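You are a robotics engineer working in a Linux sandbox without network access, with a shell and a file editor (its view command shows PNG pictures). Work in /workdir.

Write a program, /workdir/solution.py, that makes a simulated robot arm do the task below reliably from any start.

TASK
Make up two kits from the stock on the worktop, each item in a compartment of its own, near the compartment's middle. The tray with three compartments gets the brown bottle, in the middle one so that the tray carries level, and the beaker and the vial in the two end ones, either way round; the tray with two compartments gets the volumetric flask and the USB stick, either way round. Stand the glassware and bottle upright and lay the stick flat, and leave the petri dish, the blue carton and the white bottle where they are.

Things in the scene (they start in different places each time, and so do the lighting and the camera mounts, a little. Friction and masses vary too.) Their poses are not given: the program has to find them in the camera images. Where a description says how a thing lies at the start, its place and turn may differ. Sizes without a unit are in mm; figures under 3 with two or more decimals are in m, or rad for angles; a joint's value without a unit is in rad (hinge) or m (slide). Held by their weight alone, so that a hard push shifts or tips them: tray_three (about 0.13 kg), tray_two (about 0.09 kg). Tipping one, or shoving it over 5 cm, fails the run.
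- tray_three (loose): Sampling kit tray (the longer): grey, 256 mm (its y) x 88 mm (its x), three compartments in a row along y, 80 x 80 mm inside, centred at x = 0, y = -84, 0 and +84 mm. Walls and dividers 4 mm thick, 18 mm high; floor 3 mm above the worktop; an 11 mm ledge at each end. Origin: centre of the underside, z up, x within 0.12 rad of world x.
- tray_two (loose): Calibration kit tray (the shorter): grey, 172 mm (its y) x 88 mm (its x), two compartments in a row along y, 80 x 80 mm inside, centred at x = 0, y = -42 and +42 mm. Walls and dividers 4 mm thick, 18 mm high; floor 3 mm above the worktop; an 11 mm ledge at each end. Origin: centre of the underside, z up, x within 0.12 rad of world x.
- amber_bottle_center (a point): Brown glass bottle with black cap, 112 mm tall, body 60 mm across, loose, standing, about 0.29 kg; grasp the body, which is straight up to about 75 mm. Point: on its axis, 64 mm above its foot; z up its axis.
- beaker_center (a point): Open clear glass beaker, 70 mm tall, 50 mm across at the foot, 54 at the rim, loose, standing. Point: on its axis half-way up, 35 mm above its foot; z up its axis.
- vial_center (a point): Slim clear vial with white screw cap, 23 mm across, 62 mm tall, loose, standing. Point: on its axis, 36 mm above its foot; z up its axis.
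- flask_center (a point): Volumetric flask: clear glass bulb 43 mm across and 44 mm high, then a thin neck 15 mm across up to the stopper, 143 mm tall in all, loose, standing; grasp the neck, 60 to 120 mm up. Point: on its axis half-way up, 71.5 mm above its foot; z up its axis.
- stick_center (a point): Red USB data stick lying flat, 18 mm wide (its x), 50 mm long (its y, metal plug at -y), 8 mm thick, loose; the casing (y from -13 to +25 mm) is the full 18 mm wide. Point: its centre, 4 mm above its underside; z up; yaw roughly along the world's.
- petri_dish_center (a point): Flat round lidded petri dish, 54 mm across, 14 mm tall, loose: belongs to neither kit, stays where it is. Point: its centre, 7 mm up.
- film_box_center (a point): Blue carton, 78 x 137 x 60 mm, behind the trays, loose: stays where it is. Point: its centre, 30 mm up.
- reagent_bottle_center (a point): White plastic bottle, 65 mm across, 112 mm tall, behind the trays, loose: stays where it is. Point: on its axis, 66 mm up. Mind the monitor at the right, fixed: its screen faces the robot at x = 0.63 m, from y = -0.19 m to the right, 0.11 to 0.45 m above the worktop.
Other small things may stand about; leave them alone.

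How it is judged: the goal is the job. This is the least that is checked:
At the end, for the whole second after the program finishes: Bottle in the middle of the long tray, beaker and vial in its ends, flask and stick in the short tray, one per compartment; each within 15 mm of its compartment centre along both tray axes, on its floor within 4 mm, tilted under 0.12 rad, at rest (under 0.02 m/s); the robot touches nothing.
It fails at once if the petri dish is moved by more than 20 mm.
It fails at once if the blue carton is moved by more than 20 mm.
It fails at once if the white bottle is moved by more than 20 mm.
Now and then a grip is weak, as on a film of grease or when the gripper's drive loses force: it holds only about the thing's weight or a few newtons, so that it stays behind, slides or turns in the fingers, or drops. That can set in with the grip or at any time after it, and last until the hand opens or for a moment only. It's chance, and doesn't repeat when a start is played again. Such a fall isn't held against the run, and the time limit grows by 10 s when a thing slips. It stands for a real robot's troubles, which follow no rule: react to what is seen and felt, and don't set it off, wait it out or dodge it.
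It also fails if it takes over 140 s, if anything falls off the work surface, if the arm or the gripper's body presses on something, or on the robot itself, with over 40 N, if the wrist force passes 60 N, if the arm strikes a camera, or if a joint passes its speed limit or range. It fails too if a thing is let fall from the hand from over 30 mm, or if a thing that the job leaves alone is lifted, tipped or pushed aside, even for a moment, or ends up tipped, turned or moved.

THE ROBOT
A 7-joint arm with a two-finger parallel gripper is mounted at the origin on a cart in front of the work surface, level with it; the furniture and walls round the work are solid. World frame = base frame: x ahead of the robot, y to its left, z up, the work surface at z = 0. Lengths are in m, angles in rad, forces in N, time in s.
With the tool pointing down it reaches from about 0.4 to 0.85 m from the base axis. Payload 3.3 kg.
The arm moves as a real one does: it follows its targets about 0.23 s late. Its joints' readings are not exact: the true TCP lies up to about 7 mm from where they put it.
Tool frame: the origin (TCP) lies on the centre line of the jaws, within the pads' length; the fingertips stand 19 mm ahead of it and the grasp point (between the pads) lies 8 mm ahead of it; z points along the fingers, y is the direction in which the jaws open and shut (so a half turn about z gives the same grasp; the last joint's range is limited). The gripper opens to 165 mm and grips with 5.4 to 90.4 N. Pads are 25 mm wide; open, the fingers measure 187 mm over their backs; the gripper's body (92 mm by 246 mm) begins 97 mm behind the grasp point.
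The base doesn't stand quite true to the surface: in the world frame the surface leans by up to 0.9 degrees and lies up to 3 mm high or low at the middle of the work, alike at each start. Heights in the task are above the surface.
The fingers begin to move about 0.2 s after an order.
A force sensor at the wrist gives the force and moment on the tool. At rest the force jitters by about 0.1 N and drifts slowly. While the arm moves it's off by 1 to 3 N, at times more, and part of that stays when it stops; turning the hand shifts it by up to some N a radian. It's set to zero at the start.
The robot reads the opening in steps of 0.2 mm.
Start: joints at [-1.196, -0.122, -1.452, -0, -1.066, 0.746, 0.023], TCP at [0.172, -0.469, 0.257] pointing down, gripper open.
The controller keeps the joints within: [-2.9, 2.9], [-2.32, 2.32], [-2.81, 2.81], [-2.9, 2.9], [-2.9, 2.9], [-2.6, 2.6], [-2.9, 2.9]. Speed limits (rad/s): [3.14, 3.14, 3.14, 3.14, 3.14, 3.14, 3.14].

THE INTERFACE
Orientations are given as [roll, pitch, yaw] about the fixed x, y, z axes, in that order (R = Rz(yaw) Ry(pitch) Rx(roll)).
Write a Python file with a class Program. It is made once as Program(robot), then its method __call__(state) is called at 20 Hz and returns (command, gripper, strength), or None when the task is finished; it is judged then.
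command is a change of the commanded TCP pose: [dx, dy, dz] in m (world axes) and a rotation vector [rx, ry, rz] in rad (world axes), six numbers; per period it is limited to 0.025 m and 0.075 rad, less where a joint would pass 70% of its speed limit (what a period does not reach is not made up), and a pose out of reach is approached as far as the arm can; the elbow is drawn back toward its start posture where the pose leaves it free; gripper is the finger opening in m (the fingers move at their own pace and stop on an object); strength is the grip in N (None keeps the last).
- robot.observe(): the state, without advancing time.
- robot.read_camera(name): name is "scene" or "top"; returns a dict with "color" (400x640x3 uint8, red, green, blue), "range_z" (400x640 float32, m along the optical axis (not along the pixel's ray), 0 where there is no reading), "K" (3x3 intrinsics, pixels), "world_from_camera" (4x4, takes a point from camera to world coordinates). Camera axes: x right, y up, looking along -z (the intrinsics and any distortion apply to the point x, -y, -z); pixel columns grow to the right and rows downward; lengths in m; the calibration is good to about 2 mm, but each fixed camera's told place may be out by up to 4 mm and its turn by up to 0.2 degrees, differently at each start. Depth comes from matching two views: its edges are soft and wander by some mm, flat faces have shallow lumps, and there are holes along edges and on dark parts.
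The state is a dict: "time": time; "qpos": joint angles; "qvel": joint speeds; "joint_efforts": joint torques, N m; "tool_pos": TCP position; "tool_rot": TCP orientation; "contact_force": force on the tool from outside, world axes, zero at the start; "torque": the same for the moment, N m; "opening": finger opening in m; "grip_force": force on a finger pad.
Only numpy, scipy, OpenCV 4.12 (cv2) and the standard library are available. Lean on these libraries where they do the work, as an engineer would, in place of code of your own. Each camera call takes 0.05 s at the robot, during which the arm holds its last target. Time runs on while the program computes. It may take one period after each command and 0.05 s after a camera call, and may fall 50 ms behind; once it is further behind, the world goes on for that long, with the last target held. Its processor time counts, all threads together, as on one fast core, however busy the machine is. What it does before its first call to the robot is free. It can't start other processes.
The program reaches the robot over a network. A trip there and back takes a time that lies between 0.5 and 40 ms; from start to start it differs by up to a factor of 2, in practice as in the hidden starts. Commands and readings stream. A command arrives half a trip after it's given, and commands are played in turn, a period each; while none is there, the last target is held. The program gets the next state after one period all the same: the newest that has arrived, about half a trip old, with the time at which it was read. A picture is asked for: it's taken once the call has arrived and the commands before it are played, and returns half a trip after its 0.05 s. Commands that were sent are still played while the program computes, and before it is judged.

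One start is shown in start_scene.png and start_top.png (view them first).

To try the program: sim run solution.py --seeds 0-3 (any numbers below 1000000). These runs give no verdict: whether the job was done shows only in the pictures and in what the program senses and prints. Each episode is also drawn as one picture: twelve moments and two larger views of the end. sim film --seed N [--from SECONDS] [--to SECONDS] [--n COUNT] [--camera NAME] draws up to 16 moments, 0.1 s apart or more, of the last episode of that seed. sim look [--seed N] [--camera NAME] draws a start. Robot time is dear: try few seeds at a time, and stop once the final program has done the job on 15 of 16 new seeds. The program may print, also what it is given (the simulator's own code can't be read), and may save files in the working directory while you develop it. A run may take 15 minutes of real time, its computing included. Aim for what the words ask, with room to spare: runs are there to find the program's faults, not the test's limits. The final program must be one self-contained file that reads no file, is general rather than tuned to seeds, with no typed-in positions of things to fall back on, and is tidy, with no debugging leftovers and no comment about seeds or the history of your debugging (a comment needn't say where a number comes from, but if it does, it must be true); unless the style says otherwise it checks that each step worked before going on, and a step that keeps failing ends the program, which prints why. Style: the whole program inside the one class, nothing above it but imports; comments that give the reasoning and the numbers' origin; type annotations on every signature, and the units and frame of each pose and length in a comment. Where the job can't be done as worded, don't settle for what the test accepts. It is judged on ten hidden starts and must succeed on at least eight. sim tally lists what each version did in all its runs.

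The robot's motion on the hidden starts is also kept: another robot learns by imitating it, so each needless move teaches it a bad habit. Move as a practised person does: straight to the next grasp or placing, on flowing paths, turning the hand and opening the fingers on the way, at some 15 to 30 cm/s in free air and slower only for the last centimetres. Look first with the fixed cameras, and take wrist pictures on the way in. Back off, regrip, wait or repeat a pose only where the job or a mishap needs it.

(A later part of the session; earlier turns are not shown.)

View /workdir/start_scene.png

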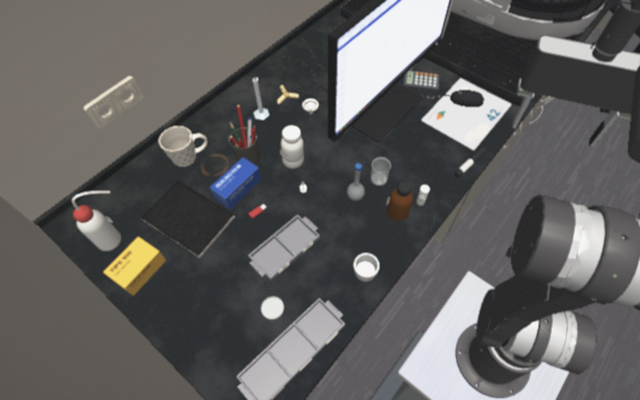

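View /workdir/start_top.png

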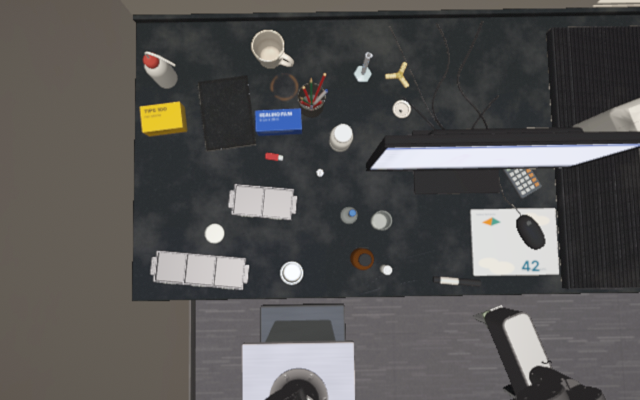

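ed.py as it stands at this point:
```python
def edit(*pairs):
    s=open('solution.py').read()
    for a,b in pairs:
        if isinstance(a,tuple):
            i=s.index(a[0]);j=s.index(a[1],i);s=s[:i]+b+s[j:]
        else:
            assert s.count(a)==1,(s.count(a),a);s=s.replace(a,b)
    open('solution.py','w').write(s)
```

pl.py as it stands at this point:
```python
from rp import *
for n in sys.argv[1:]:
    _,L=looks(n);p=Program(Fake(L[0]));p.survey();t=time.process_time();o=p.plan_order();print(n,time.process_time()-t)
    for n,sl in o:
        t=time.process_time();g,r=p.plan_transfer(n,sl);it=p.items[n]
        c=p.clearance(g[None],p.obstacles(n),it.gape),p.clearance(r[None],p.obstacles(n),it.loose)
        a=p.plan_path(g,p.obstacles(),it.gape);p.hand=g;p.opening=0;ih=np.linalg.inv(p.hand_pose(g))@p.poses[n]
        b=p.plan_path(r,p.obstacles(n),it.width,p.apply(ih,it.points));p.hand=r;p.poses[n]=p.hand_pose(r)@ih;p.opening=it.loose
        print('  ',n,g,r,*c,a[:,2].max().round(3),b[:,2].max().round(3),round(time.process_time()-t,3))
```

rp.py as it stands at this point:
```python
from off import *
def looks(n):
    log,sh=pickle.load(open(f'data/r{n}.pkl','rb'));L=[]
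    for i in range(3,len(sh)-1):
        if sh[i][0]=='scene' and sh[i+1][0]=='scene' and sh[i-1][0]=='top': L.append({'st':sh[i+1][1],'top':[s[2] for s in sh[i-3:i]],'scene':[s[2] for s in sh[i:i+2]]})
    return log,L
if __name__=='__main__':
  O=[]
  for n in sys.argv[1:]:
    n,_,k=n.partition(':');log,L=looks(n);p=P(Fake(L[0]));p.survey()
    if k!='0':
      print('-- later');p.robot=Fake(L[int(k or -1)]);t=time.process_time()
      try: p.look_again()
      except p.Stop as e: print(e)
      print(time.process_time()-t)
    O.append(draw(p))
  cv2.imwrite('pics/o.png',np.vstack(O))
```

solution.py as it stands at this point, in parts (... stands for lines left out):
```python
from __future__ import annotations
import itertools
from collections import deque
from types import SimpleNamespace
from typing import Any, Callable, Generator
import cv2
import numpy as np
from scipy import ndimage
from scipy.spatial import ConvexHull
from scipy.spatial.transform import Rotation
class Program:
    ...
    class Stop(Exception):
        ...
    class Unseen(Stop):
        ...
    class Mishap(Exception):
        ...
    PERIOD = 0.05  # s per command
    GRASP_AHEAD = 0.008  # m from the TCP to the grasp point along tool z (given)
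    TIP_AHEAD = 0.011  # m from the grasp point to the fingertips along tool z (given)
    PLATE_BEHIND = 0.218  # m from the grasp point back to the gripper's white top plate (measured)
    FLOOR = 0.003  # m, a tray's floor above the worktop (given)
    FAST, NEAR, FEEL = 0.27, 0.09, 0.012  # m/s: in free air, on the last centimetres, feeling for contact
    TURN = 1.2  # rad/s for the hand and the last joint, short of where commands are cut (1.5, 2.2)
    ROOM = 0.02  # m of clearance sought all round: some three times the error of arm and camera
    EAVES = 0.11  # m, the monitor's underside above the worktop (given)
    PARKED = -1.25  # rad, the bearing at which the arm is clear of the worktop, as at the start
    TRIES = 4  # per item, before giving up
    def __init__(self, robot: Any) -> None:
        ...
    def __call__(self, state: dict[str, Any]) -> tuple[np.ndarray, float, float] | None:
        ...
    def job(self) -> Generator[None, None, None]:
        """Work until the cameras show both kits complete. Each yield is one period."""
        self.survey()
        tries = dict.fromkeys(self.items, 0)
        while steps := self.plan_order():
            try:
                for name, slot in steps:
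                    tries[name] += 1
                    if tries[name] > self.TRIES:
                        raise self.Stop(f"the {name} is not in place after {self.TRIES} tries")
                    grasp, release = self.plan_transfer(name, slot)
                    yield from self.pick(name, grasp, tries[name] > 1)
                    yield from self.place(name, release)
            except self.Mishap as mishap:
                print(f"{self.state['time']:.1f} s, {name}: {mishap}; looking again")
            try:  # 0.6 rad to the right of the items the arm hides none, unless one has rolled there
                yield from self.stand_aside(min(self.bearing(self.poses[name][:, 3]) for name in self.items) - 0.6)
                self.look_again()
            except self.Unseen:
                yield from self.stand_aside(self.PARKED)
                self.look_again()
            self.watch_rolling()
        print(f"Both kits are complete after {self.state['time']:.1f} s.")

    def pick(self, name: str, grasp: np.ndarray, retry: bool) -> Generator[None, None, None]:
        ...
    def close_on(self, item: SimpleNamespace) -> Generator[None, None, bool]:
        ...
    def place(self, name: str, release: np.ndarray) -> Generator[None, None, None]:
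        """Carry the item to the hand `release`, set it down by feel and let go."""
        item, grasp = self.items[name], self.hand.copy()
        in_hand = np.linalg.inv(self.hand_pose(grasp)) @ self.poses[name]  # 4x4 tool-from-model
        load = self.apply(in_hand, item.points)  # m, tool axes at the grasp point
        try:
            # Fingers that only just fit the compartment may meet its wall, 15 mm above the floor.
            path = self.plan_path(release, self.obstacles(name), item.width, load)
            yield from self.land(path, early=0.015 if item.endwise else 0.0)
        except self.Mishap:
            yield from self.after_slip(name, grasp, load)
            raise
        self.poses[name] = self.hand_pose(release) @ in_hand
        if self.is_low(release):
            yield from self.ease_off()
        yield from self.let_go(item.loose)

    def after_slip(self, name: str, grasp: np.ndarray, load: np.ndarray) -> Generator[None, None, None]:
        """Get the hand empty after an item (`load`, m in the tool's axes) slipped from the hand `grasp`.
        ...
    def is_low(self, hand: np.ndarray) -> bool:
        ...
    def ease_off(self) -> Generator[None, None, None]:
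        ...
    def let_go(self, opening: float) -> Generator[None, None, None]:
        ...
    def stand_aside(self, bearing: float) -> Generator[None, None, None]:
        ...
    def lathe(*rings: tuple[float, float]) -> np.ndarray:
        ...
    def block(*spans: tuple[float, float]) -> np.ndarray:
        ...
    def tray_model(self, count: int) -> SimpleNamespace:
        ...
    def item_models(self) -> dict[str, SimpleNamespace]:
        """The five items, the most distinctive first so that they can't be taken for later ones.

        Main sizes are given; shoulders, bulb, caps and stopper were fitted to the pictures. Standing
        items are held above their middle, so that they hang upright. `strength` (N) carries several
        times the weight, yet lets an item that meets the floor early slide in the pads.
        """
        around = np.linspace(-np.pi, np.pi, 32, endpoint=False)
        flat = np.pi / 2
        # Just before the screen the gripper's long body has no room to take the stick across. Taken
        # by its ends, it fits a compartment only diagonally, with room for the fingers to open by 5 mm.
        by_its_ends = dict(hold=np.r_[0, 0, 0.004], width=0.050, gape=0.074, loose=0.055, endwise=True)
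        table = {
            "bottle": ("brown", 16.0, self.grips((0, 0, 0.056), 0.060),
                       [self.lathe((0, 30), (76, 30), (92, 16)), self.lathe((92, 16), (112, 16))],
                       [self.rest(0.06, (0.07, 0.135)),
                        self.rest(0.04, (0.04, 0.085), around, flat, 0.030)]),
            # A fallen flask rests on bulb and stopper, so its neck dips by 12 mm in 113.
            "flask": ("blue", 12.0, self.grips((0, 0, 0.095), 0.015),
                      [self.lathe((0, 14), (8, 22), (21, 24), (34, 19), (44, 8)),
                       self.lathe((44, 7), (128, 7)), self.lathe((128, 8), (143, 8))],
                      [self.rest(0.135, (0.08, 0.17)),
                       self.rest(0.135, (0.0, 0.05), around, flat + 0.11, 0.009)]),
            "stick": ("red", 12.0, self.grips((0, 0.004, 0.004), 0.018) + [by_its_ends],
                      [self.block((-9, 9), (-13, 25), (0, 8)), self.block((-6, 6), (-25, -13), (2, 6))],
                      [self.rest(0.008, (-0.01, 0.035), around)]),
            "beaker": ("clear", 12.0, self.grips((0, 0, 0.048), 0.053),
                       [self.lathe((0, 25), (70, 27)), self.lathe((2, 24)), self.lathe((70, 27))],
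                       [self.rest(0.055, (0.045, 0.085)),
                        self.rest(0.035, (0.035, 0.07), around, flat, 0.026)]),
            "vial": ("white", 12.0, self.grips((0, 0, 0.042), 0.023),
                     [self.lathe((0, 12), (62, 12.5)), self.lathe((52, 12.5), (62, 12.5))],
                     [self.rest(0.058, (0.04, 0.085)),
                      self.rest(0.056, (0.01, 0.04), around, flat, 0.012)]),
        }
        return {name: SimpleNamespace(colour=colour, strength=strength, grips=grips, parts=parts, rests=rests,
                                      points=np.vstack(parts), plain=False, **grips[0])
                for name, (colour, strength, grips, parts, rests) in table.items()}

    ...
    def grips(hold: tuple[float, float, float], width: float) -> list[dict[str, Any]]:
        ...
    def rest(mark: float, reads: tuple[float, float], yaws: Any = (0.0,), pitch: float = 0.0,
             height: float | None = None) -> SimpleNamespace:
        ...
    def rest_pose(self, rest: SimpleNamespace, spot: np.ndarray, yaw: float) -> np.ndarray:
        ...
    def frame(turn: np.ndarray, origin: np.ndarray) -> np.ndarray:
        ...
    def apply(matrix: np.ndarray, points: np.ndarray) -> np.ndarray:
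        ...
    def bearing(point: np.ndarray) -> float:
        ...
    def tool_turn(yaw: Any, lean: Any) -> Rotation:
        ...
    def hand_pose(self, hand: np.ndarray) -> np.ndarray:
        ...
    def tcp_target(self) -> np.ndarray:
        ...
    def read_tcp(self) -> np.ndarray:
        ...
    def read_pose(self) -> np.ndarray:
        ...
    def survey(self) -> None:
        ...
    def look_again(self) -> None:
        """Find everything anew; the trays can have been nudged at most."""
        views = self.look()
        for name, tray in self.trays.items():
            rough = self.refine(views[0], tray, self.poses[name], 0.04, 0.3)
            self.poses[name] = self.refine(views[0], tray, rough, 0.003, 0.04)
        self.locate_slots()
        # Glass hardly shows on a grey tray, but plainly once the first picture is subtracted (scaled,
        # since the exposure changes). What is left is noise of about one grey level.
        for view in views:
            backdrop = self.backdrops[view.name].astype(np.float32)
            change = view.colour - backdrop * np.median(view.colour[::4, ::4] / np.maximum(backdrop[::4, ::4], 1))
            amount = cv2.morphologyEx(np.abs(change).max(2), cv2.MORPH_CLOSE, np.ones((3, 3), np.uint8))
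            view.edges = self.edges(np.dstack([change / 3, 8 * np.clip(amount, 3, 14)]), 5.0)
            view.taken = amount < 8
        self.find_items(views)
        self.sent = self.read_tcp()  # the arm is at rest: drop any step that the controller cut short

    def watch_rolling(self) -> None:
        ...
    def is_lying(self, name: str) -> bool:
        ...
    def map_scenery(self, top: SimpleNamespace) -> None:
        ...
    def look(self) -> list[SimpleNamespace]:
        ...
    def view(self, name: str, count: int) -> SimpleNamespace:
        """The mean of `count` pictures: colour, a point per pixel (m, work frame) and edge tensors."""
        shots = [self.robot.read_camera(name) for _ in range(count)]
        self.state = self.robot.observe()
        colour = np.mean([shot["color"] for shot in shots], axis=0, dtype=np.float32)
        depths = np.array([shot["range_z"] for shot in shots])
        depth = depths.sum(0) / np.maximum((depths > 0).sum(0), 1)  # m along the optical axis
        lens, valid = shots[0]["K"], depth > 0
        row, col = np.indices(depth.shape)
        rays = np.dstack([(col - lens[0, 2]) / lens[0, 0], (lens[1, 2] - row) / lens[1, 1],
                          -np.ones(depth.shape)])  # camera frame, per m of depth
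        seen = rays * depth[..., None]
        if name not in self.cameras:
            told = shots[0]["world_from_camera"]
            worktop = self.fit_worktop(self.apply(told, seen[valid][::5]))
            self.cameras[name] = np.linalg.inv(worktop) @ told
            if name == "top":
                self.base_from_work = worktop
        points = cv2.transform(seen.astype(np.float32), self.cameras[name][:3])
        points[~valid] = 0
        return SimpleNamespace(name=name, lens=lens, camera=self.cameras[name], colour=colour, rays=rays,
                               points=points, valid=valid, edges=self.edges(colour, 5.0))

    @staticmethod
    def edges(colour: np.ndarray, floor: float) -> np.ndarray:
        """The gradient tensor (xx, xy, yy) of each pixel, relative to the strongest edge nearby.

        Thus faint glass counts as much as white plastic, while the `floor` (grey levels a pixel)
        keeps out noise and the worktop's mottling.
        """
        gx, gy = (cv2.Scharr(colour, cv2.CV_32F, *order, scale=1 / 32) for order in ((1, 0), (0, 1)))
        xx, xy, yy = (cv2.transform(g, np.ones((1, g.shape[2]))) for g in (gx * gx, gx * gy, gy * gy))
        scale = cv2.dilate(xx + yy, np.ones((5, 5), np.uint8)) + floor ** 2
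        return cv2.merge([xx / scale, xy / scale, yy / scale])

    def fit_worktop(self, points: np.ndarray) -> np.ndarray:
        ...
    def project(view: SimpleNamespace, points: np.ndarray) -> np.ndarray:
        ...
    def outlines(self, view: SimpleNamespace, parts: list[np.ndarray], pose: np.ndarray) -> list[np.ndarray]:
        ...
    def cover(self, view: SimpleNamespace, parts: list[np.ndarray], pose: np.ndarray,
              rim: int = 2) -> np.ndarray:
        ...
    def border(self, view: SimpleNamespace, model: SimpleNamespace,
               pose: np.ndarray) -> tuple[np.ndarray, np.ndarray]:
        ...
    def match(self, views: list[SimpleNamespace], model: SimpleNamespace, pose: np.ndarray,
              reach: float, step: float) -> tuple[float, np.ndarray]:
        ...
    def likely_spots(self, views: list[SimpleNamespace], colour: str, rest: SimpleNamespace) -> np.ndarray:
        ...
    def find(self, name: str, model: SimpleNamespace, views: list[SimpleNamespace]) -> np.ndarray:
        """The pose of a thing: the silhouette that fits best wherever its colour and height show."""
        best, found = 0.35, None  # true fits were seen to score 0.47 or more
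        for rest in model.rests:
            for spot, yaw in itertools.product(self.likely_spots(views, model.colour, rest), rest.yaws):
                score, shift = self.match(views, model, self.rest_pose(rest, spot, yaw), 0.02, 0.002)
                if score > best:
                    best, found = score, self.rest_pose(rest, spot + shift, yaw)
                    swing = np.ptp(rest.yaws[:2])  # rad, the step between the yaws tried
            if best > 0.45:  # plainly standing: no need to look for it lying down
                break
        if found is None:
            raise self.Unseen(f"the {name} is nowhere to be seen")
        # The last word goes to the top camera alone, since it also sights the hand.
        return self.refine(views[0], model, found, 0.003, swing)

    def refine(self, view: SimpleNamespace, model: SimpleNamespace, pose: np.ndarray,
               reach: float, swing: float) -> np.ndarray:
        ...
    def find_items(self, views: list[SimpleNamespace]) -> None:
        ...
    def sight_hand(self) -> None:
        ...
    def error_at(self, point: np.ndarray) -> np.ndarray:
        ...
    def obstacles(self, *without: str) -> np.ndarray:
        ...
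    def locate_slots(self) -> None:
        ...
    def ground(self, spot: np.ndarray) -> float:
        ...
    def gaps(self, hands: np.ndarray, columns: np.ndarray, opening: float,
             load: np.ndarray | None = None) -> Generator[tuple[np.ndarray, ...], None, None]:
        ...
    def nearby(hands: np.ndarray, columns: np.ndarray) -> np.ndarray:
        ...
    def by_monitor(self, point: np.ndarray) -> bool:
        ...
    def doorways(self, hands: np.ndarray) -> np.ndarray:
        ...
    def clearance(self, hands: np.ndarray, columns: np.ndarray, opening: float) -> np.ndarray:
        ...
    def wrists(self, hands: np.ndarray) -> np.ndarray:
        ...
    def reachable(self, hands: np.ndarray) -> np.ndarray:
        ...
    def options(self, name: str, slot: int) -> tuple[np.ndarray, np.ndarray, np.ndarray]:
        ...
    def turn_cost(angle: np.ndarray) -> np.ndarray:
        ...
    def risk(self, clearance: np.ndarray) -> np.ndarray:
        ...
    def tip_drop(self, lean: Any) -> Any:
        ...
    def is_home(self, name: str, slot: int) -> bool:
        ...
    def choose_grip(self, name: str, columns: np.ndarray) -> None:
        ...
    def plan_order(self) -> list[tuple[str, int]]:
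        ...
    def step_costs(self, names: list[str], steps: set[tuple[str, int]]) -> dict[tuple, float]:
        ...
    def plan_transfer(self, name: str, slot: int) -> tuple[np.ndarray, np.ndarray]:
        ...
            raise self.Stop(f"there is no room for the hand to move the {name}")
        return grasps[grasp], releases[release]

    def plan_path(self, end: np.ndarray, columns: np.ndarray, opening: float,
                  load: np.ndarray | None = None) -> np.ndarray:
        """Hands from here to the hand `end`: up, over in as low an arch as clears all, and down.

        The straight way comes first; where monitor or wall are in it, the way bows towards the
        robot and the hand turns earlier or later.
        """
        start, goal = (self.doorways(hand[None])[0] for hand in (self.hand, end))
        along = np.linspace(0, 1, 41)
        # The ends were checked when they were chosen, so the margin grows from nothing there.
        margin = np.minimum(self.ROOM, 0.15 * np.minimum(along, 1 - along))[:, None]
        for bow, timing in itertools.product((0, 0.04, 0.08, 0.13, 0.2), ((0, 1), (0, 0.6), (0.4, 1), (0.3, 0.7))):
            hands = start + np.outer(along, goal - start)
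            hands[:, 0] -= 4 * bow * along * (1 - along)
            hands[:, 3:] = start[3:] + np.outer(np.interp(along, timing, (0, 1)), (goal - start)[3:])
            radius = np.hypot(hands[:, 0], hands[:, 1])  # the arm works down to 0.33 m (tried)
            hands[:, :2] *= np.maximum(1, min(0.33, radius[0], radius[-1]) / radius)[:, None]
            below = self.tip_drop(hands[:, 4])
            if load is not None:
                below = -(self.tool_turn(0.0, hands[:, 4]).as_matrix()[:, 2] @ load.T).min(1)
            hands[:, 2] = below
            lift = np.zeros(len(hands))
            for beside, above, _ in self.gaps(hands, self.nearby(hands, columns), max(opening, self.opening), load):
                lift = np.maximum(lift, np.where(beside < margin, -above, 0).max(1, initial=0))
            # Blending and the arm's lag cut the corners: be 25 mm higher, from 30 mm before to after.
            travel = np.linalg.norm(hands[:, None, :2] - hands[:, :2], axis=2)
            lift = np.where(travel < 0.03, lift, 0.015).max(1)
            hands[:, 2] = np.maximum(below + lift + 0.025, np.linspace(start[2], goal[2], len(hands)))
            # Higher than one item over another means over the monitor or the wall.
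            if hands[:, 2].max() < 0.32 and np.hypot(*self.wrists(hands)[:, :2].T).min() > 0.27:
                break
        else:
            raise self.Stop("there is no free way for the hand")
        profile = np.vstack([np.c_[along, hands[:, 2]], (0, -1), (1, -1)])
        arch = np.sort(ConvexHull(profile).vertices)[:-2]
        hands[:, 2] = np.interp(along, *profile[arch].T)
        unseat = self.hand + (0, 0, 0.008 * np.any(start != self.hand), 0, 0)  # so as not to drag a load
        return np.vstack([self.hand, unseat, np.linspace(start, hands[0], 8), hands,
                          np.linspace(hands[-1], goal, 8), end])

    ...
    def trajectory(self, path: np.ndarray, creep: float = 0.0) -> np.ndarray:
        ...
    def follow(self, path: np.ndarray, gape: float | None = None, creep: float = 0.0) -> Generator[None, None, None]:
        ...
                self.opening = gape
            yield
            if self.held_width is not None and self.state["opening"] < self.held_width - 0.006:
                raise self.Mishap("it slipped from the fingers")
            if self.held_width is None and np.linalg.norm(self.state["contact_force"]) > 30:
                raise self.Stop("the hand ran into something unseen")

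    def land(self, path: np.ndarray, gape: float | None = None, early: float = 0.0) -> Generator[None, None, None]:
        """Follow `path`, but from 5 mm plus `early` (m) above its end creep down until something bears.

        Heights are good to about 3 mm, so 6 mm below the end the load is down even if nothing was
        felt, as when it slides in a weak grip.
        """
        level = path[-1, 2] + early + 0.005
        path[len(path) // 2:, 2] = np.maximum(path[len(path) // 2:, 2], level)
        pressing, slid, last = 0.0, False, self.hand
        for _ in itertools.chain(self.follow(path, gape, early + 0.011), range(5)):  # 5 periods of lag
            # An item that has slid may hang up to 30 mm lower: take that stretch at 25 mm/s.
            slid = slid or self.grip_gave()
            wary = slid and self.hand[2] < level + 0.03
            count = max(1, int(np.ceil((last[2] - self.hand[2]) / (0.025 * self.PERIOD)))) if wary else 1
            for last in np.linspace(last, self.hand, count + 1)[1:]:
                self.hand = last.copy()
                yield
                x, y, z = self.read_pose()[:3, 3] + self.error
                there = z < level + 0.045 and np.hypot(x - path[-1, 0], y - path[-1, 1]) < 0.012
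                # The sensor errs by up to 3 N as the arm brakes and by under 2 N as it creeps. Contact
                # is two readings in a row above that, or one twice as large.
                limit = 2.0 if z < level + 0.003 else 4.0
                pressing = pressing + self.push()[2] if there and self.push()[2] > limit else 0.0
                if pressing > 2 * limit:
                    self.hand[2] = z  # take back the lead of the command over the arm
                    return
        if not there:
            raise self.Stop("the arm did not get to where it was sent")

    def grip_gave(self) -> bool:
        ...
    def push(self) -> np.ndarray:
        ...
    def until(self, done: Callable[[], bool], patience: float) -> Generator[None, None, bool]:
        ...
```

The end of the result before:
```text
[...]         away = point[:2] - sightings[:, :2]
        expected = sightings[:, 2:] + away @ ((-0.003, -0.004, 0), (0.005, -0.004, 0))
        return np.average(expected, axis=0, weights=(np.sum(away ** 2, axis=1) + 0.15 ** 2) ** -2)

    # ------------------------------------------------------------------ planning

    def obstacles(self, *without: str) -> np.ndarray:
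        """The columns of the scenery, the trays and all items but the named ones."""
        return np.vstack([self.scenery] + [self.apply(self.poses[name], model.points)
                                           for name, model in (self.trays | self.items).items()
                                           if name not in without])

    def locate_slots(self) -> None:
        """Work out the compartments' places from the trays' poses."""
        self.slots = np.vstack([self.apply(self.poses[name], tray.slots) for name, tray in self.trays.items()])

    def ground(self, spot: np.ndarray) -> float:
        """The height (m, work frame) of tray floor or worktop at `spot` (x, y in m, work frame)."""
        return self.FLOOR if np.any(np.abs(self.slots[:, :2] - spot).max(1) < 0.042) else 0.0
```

```bash
cd /workdir; python3 - <<'E'
from ed import edit
edit(("3, 14)]), 5.0)","3, 14)]))"),("self.edges(colour, 5.0)","self.edges(colour)"),("colour: np.ndarray, floor: float","colour: np.ndarray"),
("while the `floor` (grey levels a pixel)","while a floor of 5 grey levels a pixel"),("+ floor ** 2","+ 5.0 ** 2"),
("""        print(f"Both kits are complete after {self.state['time']:.1f} s.")""",
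"""        worst = max(np.hypot(*(self.slots - self.poses[name][:3, 3]).T[:2]).min() for name in self.items)  # m
        print(f"Both kits are complete after {self.state['time']:.1f} s, at most {1000 * worst:.0f} mm off centre.")"""))
E
sim run solution.py --seeds 200-203; sim run solution.py --seeds 204-207
```

```text
seed 200: ran (27.82 s, 1.7 s of it while the program computed)
  peaks (forces smoothed over 0.04 s; joint_speed as a share of its limit): {'wrist_N': 8.05, 'joint_speed': 0.35}
  printed:
    Stopped: there is no free way for the hand
seed 201: ran (43.68 s, 2.0 s of it while the program computed)
  peaks (forces smoothed over 0.04 s; joint_speed as a share of its limit): {'wrist_N': 9.78, 'joint_speed': 0.21}
  printed:
    Both kits are complete after 41.9 s, at most 4 mm off centre.
seed 202: ran (54.76 s, 3.14 s of it while the program computed)
  peaks (forces smoothed over 0.04 s; joint_speed as a share of its limit): {'wrist_N': 10.55, 'joint_speed': 0.29}
  printed:
    12.7 s, vial: it slipped from the fingers; looking again
    27.3 s, beaker: it slipped from the fingers; looking again
    Both kits are complete after 52.9 s, at most 5 mm off centre.
seed 203: ran (44.02 s, 2.07 s of it while the program computed)
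  peaks (forces smoothed over 0.04 s; joint_speed as a share of its limit): {'wrist_N': 17.25, 'joint_speed': 0.22}
  printed:
    Both kits are complete after 42.2 s, at most 4 mm off centre.
seed 200 drawn, picture: /workdir/pics/film_39_200.png
seed 201 drawn, picture: /workdir/pics/film_39_201.png
seed 202 drawn, picture: /workdir/pics/film_39_202.png
seed 203 drawn, picture: /workdir/pics/film_39_203.png
4 run
seed 204: ran (52.83 s, 11.67 s of it while the program computed)
  peaks (forces smoothed over 0.04 s; joint_speed as a share of its limit): {'wrist_N': 24.53, 'joint_speed': 0.33}
  printed:
    Stopped: there is no room for the hand to move the beaker
seed 205: ran (42.77 s, 2.06 s of it while the program computed)
  peaks (forces smoothed over 0.04 s; joint_speed as a share of its limit): {'wrist_N': 11.01, 'joint_speed': 0.32}
  printed:
    Both kits are complete after 40.9 s, at most 7 mm off centre.
seed 206: ran (44.43 s, 1.94 s of it while the program computed)
  peaks (forces smoothed over 0.04 s; joint_speed as a share of its limit): {'wrist_N': 9.38, 'joint_speed': 0.23}
  printed:
    Both kits are complete after 42.6 s, at most 5 mm off centre.
seed 207: ran (43.71 s, 1.78 s of it while the program computed)
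  peaks (forces smoothed over 0.04 s; joint_speed as a share of its limit): {'wrist_N': 10.22, 'joint_speed': 0.39}
  printed:
    Both kits are complete after 42.0 s, at most 5 mm off centre.
seed 204 drawn, picture: /workdir/pics/film_43_204.png
seed 205 drawn, picture: /workdir/pics/film_43_205.png
seed 206 drawn, picture: /workdir/pics/film_43_206.png
seed 207 drawn, picture: /workdir/pics/film_43_207.png
4 run
```

View /workdir/pics/film_39_200.png

View /workdir/pics/film_43_204.png

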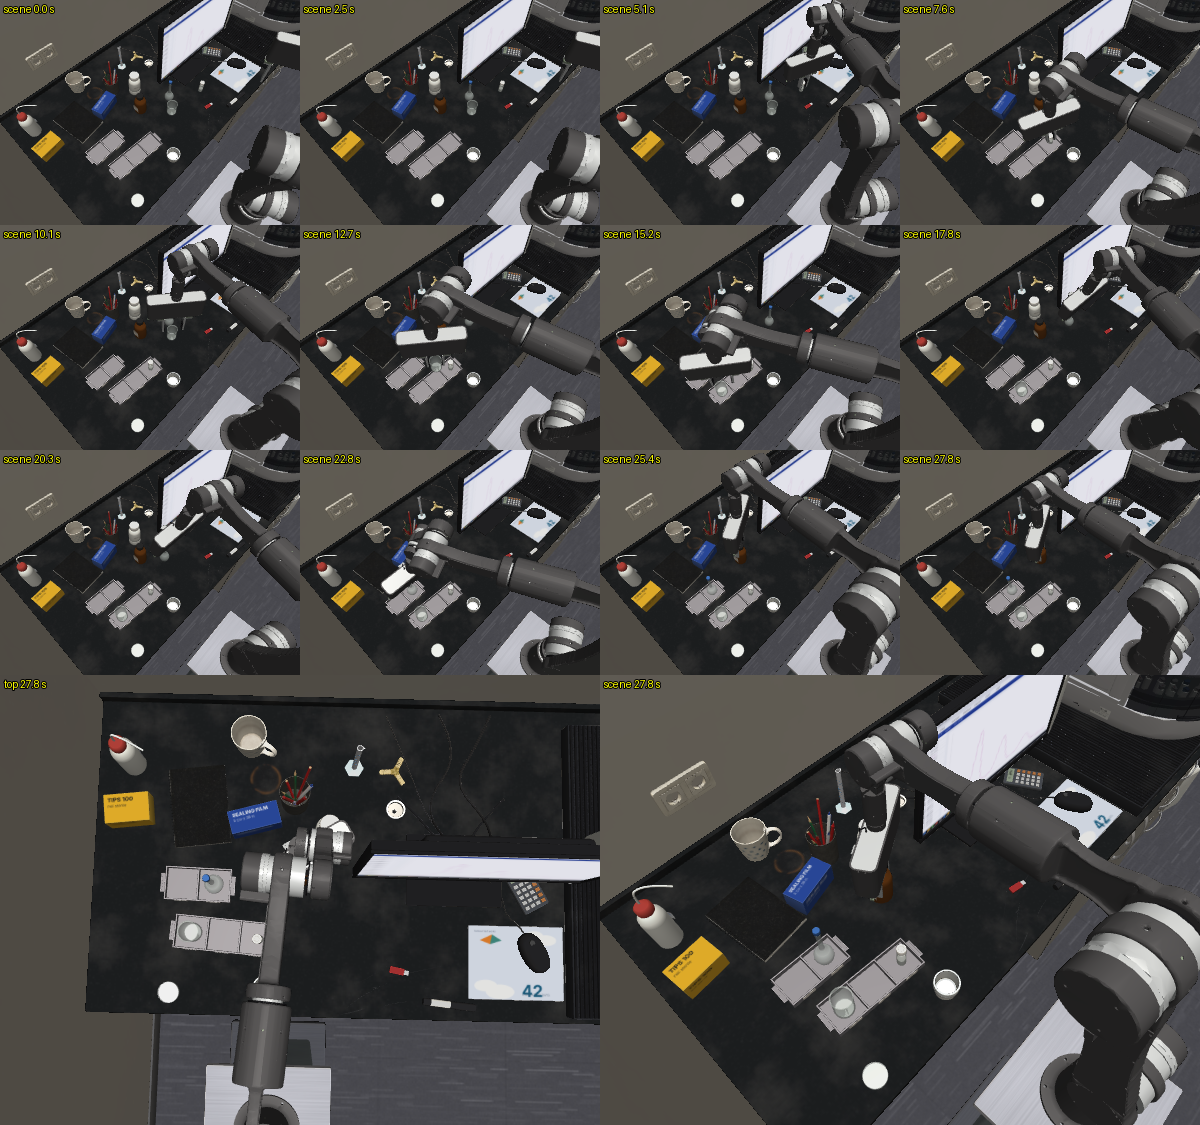

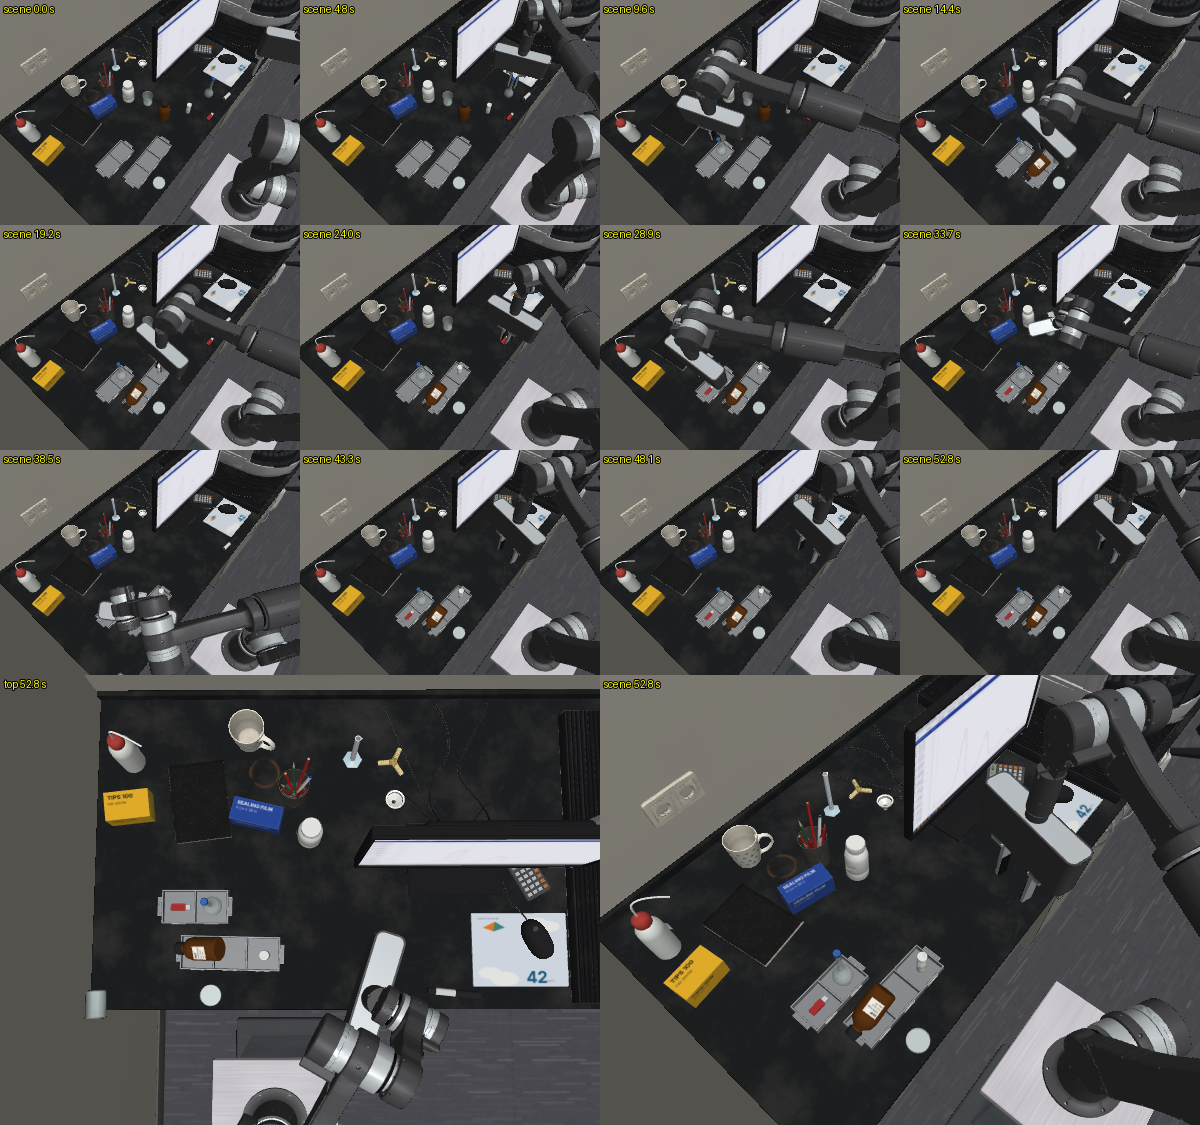

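```bash
cd /workdir; p=$(sim film --seed 204 --from 12.2 --to 16.7 --n 16 | awk '{print $2}'); python3 -c "
import cv2,numpy as np
i=cv2.imread('$p');h=i.shape[0]//4;w=i.shape[1]//4
cv2.imwrite('pics/o.png',cv2.resize(np.vstack([np.hstack([i[r*h+70:r*h+205,c*w+80:c*w+215] for c in range(4)]) for r in range(4)]),None,fx=3,fy=3,interpolation=2))"
cat solution.py tail.txt > s1.py; cat >> s1.py <<'E'
    def job(s):
        s.survey();return;yield
E
sim run s1.py --seeds 200 | tail -4
```

View /workdir/pics/o.png

```text
    sight [-2.  -2.   2.8]
    bottle 0 [ 169.3 -109.2]; flask 0 [ 109.8 -263.7]; stick 0 [ -74.2 -369.2]; beaker 0 [  44.3 -209.2]; vial 0 [  19.8 -422.7]; file 60850
seed 200 drawn, picture: /workdir/pics/film_44_200.png
1 run
```

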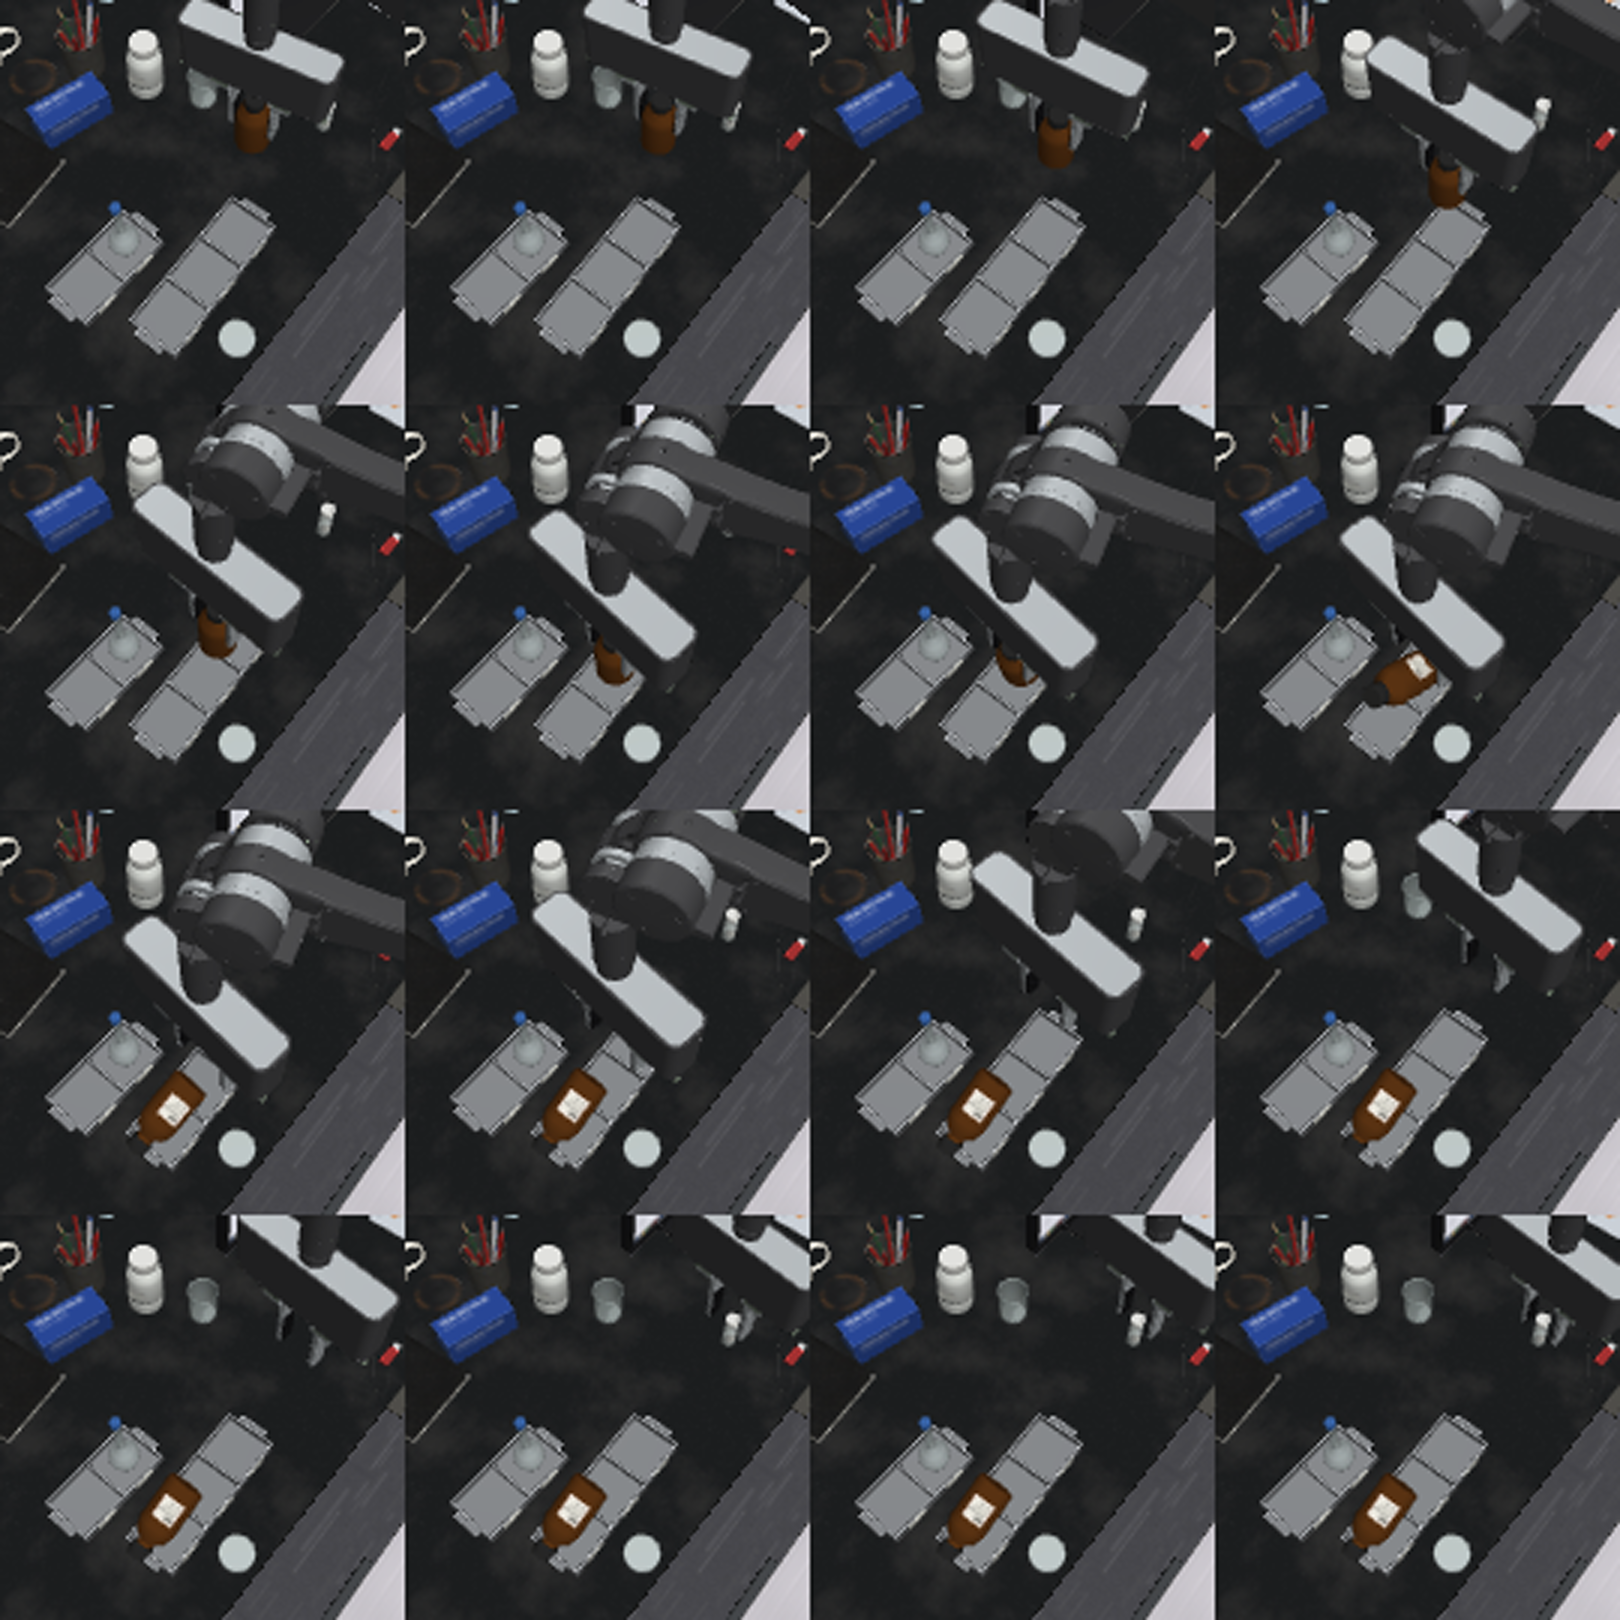

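```bash
cd /workdir; python3 pl.py 60850 2>&1 | tail -12; python3 - <<'E'
from rp import *
for n in (60850,26142,44042,17834):
    _,L=looks(n);p=Program(Fake(L[0]));p.survey();s=p.scenery[:-len(p.monitor)];print(n,p.poses['bottle'][:2,3],s[(s[:,2]>.125)&(s[:,1]<.42)&(s[:,0]<.8)])
E
```

```text
60850 0.83554314
   vial [ 0.4935 -0.386   0.042   2.7524  0.    ] [0.4737 0.0367 0.045  2.7524 0.    ] [0.02] [0.016] 0.246 0.137 0.016
   beaker [ 0.518  -0.1725  0.048   2.4383  0.    ] [0.4863 0.2043 0.051  2.4383 0.    ] [0.0152] [0.02] 0.106 0.138 0.015
   flask [ 0.5835 -0.227   0.095   3.1166  0.3   ] [0.61   0.15   0.098  3.1166 0.3   ] [0.0138] [0.02] 0.113 0.138 0.109
Traceback (most recent call last):
  File "/workdir/pl.py", line 8, in <module>
    b=p.plan_path(r,p.obstacles(n),it.width,p.apply(ih,it.points));p.hand=r;p.poses[n]=p.hand_pose(r)@ih;p.opening=it.loose
  File "/workdir/solution.py", line 891, in plan_path
    raise self.Stop("there is no free way for the hand")
solution.Program.Stop: there is no free way for the hand
60850 [ 0.643  -0.0725] [[ 0.2236 -0.5995  0.1424]
 [ 0.7319 -0.5652  0.1395]
 [ 0.7308 -0.5332  0.1411]
 [ 0.731  -0.3679  0.1331]
 [ 0.7319 -0.1499  0.1278]
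 [ 0.7295 -0.1448  0.1262]
 [ 0.7315 -0.1393  0.1284]
 [ 0.7319 -0.1315  0.1257]
 [ 0.7335 -0.5655  0.1322]
 [ 0.7329 -0.5393  0.1317]
 [ 0.7339 -0.3733  0.1323]
 [ 0.74   -0.1498  0.1278]
 [ 0.7369 -0.1445  0.1291]
 [ 0.7396 -0.1392  0.1281]
 [ 0.739  -0.1286  0.1298]
 [ 0.7427 -0.1524  0.1278]
 [ 0.7418 -0.1469  0.1313]
 [ 0.7472 -0.1389  0.1302]
 [ 0.744  -0.1258  0.1308]
 [ 0.7423 -0.1234  0.1264]
 [ 0.7556 -0.1493  0.1301]
 [ 0.7522 -0.1466  0.1327]
 [ 0.7548 -0.136   0.1319]
 [ 0.7519 -0.1282  0.132 ]
 [ 0.7504 -0.1232  0.1265]
 [ 0.7589 -0.1494  0.1272]
 [ 0.7576 -0.1412  0.132 ]
 [ 0.7601 -0.1385  0.1325]
 [ 0.757  -0.1307  0.1331]
 [ 0.7642 -0.144   0.1271]
 [ 0.7663 -0.1333  0.1283]
 [ 0.7665 -0.1307  0.1276]]
26142 [ 0.5035 -0.011 ] [[ 0.2351 -0.5994  0.1358]
 [ 0.2325 -0.4692  0.133 ]
 [ 0.7319 -0.2965  0.128 ]
 [ 0.7318 -0.2912  0.128 ]
 [ 0.7381 -0.4418  0.1465]
 [ 0.7363 -0.3735  0.1486]
 [ 0.7322 -0.2941  0.1265]
 [ 0.7383 -0.1804  0.1259]
 [ 0.7397 -0.1773  0.1309]
 [ 0.7372 -0.1695  0.1293]
 [ 0.7376 -0.1618  0.1274]
 [ 0.7435 -0.4559  0.1258]
 [ 0.7405 -0.4471  0.1373]
 [ 0.7467 -0.1883  0.1254]
 [ 0.7402 -0.1827  0.1291]
 [ 0.7476 -0.1798  0.1316]
 [ 0.7474 -0.164   0.1311]
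 [ 0.7449 -0.1562  0.13  ]
 [ 0.7543 -0.1881  0.1271]
 [ 0.7532 -0.1825  0.131 ]
 [ 0.7502 -0.1745  0.1318]
 [ 0.7552 -0.1717  0.1329]
 [ 0.7497 -0.1587  0.1322]
 [ 0.7502 -0.1535  0.1299]
 [ 0.7571 -0.1881  0.127 ]
 [ 0.7582 -0.1823  0.1325]
 [ 0.7582 -0.177   0.1322]
 [ 0.7634 -0.1717  0.1326]
 [ 0.7606 -0.1638  0.1322]
 [ 0.7577 -0.1559  0.1326]
 [ 0.767  -0.1851  0.13  ]
 [ 0.7687 -0.1769  0.133 ]
 [ 0.7687 -0.1716  0.1327]
 [ 0.7684 -0.1637  0.1332]
 [ 0.773  -0.1825  0.1279]
 [ 0.775  -0.1744  0.1298]
 [ 0.7747 -0.1717  0.1305]
 [ 0.7725 -0.164   0.1283]]
44042 [ 0.546  -0.2155] [[ 0.2334 -0.4706  0.1445]
 [ 0.6925 -0.2129  0.1456]
 [ 0.7221 -0.244   0.14  ]
 [ 0.7243 -0.3256  0.1426]
 [ 0.7276 -0.2687  0.1361]
 [ 0.7271 -0.2513  0.1289]
 [ 0.7375 -0.4882  0.1331]
 [ 0.739  -0.4653  0.1299]
 [ 0.7363 -0.4096  0.1374]
 [ 0.7363 -0.3767  0.1416]
 [ 0.7544 -0.1561  0.1291]
 [ 0.7547 -0.1535  0.1283]
 [ 0.7619 -0.1643  0.1307]
 [ 0.7592 -0.1561  0.1318]
 [ 0.7562 -0.1559  0.1332]
 [ 0.7619 -0.14    0.134 ]
 [ 0.7604 -0.1376  0.1296]
 [ 0.7702 -0.1647  0.1303]
 [ 0.769  -0.1588  0.1355]
 [ 0.7646 -0.1482  0.1329]
 [ 0.7674 -0.1456  0.1328]
 [ 0.77   -0.1376  0.1344]
 [ 0.7783 -0.165   0.1304]
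 [ 0.7751 -0.1566  0.1331]
 [ 0.7752 -0.1512  0.1335]
 [ 0.7779 -0.1406  0.1346]
 [ 0.7733 -0.1379  0.1319]
 [ 0.775  -0.1303  0.1263]
 [ 0.7846 -0.1655  0.127 ]
 [ 0.7829 -0.1568  0.1345]
 [ 0.7812 -0.1489  0.1314]
 [ 0.7804 -0.146   0.135 ]
 [ 0.7825 -0.1386  0.1278]
 [ 0.7909 -0.1525  0.1255]
 [ 0.7882 -0.1469  0.1262]]
17834 [ 0.685  -0.0635] [[ 0.2067 -0.4874  0.1423]
 [ 0.2207 -0.6082  0.1262]
 [ 0.2288 -0.4709  0.1427]
 [ 0.7073 -0.2295  0.1417]
 [ 0.7181 -0.2801  0.1488]
 [ 0.7179 -0.2748  0.1496]
 [ 0.7312 -0.4692  0.1491]
 [ 0.7324 -0.5812  0.1485]
 [ 0.7333 -0.5671  0.1458]
 [ 0.7359 -0.5242  0.1379]
 [ 0.7322 -0.4628  0.1453]
 [ 0.7371 -0.4188  0.1385]
 [ 0.7466 -0.1482  0.1256]
 [ 0.7459 -0.1428  0.129 ]
 [ 0.7455 -0.1375  0.1305]
 [ 0.7457 -0.1297  0.1305]
 [ 0.7544 -0.1562  0.1264]
 [ 0.7534 -0.1533  0.1302]
 [ 0.7506 -0.1428  0.1311]
 [ 0.7532 -0.1323  0.1319]
 [ 0.7511 -0.1271  0.1301]
 [ 0.7546 -0.122   0.1273]
 [ 0.7593 -0.1561  0.128 ]
 [ 0.7612 -0.1508  0.1312]
 [ 0.7562 -0.1455  0.13  ]
 [ 0.7638 -0.1324  0.1323]
 [ 0.7637 -0.1298  0.1327]
 [ 0.76   -0.1221  0.1271]
 [ 0.7669 -0.1562  0.1295]
 [ 0.7665 -0.1482  0.1312]
 [ 0.7719 -0.143   0.1313]
 [ 0.7669 -0.1325  0.1308]
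 [ 0.7645 -0.1273  0.13  ]
 [ 0.7723 -0.1484  0.1297]
 [ 0.7725 -0.1405  0.1295]
 [ 0.7754 -0.138   0.1288]
 [ 0.7731 -0.1301  0.1277]]
```

```bash
cd /workdir; python3 - <<'E'
from rp import *
_,L=looks(60850);p=Program(Fake(L[0]));p.survey()
for n,sl in p.plan_order():
    g,r=p.plan_transfer(n,sl);ih=np.linalg.inv(p.hand_pose(g))@p.poses[n]
    if n=='bottle': break
    p.hand=r;p.poses[n]=p.hand_pose(r)@ih
print(g,r);h=np.linspace(g,r,41);c=p.obstacles(n);c=c[c[:,2]>.2]
for b,a,t in p.gaps(h,c,.06): print((b.min(1)*1000).round()[[0,1,2,3,4,6,8,12,20,30,40]])
E
```

```text
[ 0.643  -0.0725  0.056   3.6949  0.    ] [0.48   0.1205 0.059  3.852  0.    ]
[ 58.  62.  65.  71.  77.  89. 101. 125. 173. 233. 227.]
[ 58.  62.  65.  71.  77.  89. 101. 125. 173. 233. 227.]
[ 17.  17.  17.  16.  16.  23.  30.  43.  91. 151. 158.]
[ 17.  17.  17.  16.  16.  23.  30.  43.  91. 151. 158.]
[ 17.  17.  17.  16.  16.  23.  30.  43.  91. 151. 158.]
[ 17.  22.  26.  31.  36.  45.  55.  76. 119. 177. 239.]
[ 52.  57.  61.  66.  71.  80.  90. 111. 154. 212. 220.]
```

```bash
cd /workdir; python3 - <<'E'
from ed import edit
edit((("        The straight way comes first;","            hands[:, 3:] = start"),'''        The straight way comes first; where monitor or wall are in it, the way bows towards the
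        robot or to the left, the hand turns earlier or later, and at last it passes them closer.
        """
        start, goal = (self.doorways(hand[None])[0] for hand in (self.hand, end))
        along = np.linspace(0, 1, 41)
        # The ends were checked when they were chosen, so the margin grows from nothing there.
        ramp = np.minimum(1, 7.5 * np.minimum(along, 1 - along))[:, None]
        bows = ((0, 0), (-0.04, 0), (0, 0.04), (-0.08, 0), (0, 0.08), (-0.13, 0), (-0.2, 0))  # m, work frame
        timings = ((0, 1), (0, 0.6), (0.4, 1), (0.3, 0.7))  # the stretch of the way on which to turn
        for berth, bow, timing in itertools.product((0.014, 0.004), bows, timings):
            hands = start + np.outer(along, goal - start)
            hands[:, :2] += np.outer(4 * along * (1 - along), bow)
'''),
(("            lift = np.zeros(len(hands))","                lift = np.maximum(lift"),'''            lift, near = np.zeros(len(hands)), self.nearby(hands, columns)
            margin = ramp * np.where(near[:, 2] > 0.2, berth, self.ROOM)  # m
            for beside, above, _ in self.gaps(hands, near, max(opening, self.opening), load):
'''),
("from 30 mm before to after.\n","from 30 mm before to after.\n            # A load gets 20 mm more, since it can slide that far down the pads unfelt.\n"),
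("            hands[:, 2] = np.maximum(below + lift + 0.025,","            lift += 0.025 if load is None else 0.045\n            hands[:, 2] = np.maximum(below + lift,"),
("            yield from self.land(path, early=0.015 if item.endwise else 0.0)\n","            misfit = yield from self.land(path, early=0.015 if item.endwise else 0.0)\n"),
("        yield from self.let_go(item.loose)\n","""        yield from self.let_go(item.loose)
        if misfit is None or misfit > 0.006:  # twice the error of the heights: it has slid or turned
            raise self.Mishap("it did not bear on the floor where it should")
"""),
("    def land(self, path: np.ndarray, gape: float | None = None, early: float = 0.0) -> Generator[None, None, None]:","    def land(self, path: np.ndarray, gape: float | None = None,\n             early: float = 0.0) -> Generator[None, None, float | None]:"),
("as when it slides in a weak grip.\n","as when it slides in a weak grip. Returns how far (m) above the end it bore, if it did.\n"),
("        level = path[-1, 2] + early + 0.005\n","        end = path[-1, 2]\n        level = end + early + 0.005  # m, work frame\n"),
("over the arm\n                    return\n","over the arm\n                    return z - end\n"),
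("where it was sent\")\n","where it was sent\")\n        return None\n"),
("around, flat, 0.030)]),","around, flat, 0.030),\n                        self.rest(0.04, (0.06, 0.095), around, flat, 0.045)]),  # across a tray's walls"),
("flat + 0.11, 0.009)]),","flat + 0.11, 0.009),\n                       self.rest(0.135, (0.01, 0.06), around, flat, 0.023)]),  # its neck on a tray's wall"),
("            if best > 0.45:  #","            if best > 0.52 and rest.pitch == 0:  #"),
)
E
python3 pl.py 60850 | tail -2
for k in 0 1 2 3; do python3 syn.py $((200+k*75)) $((275+k*75)) > syn$k.log 2>&1 & done; wait; cat syn?.log; sim run solution.py --seeds 204
```

```text
   bottle [ 0.643  -0.0725  0.056   3.6949  0.    ] [0.48   0.1205 0.059  3.852  0.    ] [0.017] [0.02] 0.185 0.166 0.017
   stick [ 0.4003 -0.3286  0.0128  4.516   0.    ] [0.6121 0.238  0.0158 4.6874 0.    ] [0.02] [0.012] 0.151 0.204 0.074
209 STOP stick there is no room for the hand to move the stick [ 0.6712 -0.1369] [ 0.8739 -0.4861] [0.4155 0.2114 0.059  1.9553 0.    ]
238 stick [ 0.663 -0.124  0.018  5.056 -0.8  ] gaps 0.0141 0.0270 False
254 stick [ 0.683 -0.15   0.018  5.302 -0.8  ] gaps 0.0012 0.0024 False
309 stick [ 0.675 -0.134  0.018  5.307 -0.55 ] gaps -0.0019 0.0004 True
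331 vial [ 0.68  -0.159  0.042  2.43   0.8  ] gaps 0.0101 0.0129 False
345 stick [ 0.673 -0.149  0.018  2.453  0.8  ] gaps 0.0008 0.0151 False
356 stick [ 0.67  -0.145  0.018  5.17  -0.8  ] gaps -0.0014 0.0011 False
365 stick [ 0.661 -0.145  0.018  5.346 -0.55 ] gaps -0.0006 0.0044 False
381 vial [ 0.671 -0.154  0.042  5.248 -0.8  ] gaps 0.0108 0.0124 False
396 stick [ 0.662 -0.13   0.018  4.974 -0.8  ] gaps 0.0177 0.0042 False
407 stick [ 0.674 -0.146  0.018  5.441 -0.55 ] gaps 0.0023 0.0049 False
410 vial [ 0.649 -0.162  0.042  5.477 -0.3  ] gaps 0.0042 0.0070 False
427 stick [ 0.66  -0.134  0.018  2.49   0.55 ] gaps -0.0049 0.0012 True
452 vial [ 0.676 -0.158  0.042  5.39  -0.8  ] gaps 0.0063 0.0101 False
471 stick [ 0.669 -0.136  0.018  5.039 -0.8  ] gaps -0.0035 -0.0002 False
475 stick [ 0.654 -0.128  0.018  4.951 -0.8  ] gaps 0.0139 0.0190 False
seed 204: ran (46.44 s, 2.33 s of it while the program computed)
  peaks (forces smoothed over 0.04 s; joint_speed as a share of its limit): {'wrist_N': 10.54, 'joint_speed': 0.33}
  printed:
    40.8 s, beaker: it did not bear on the floor where it should; looking again
    Both kits are complete after 44.7 s, at most 4 mm off centre.
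seed 204 drawn, picture: /workdir/pics/film_45_204.png
1 run
```

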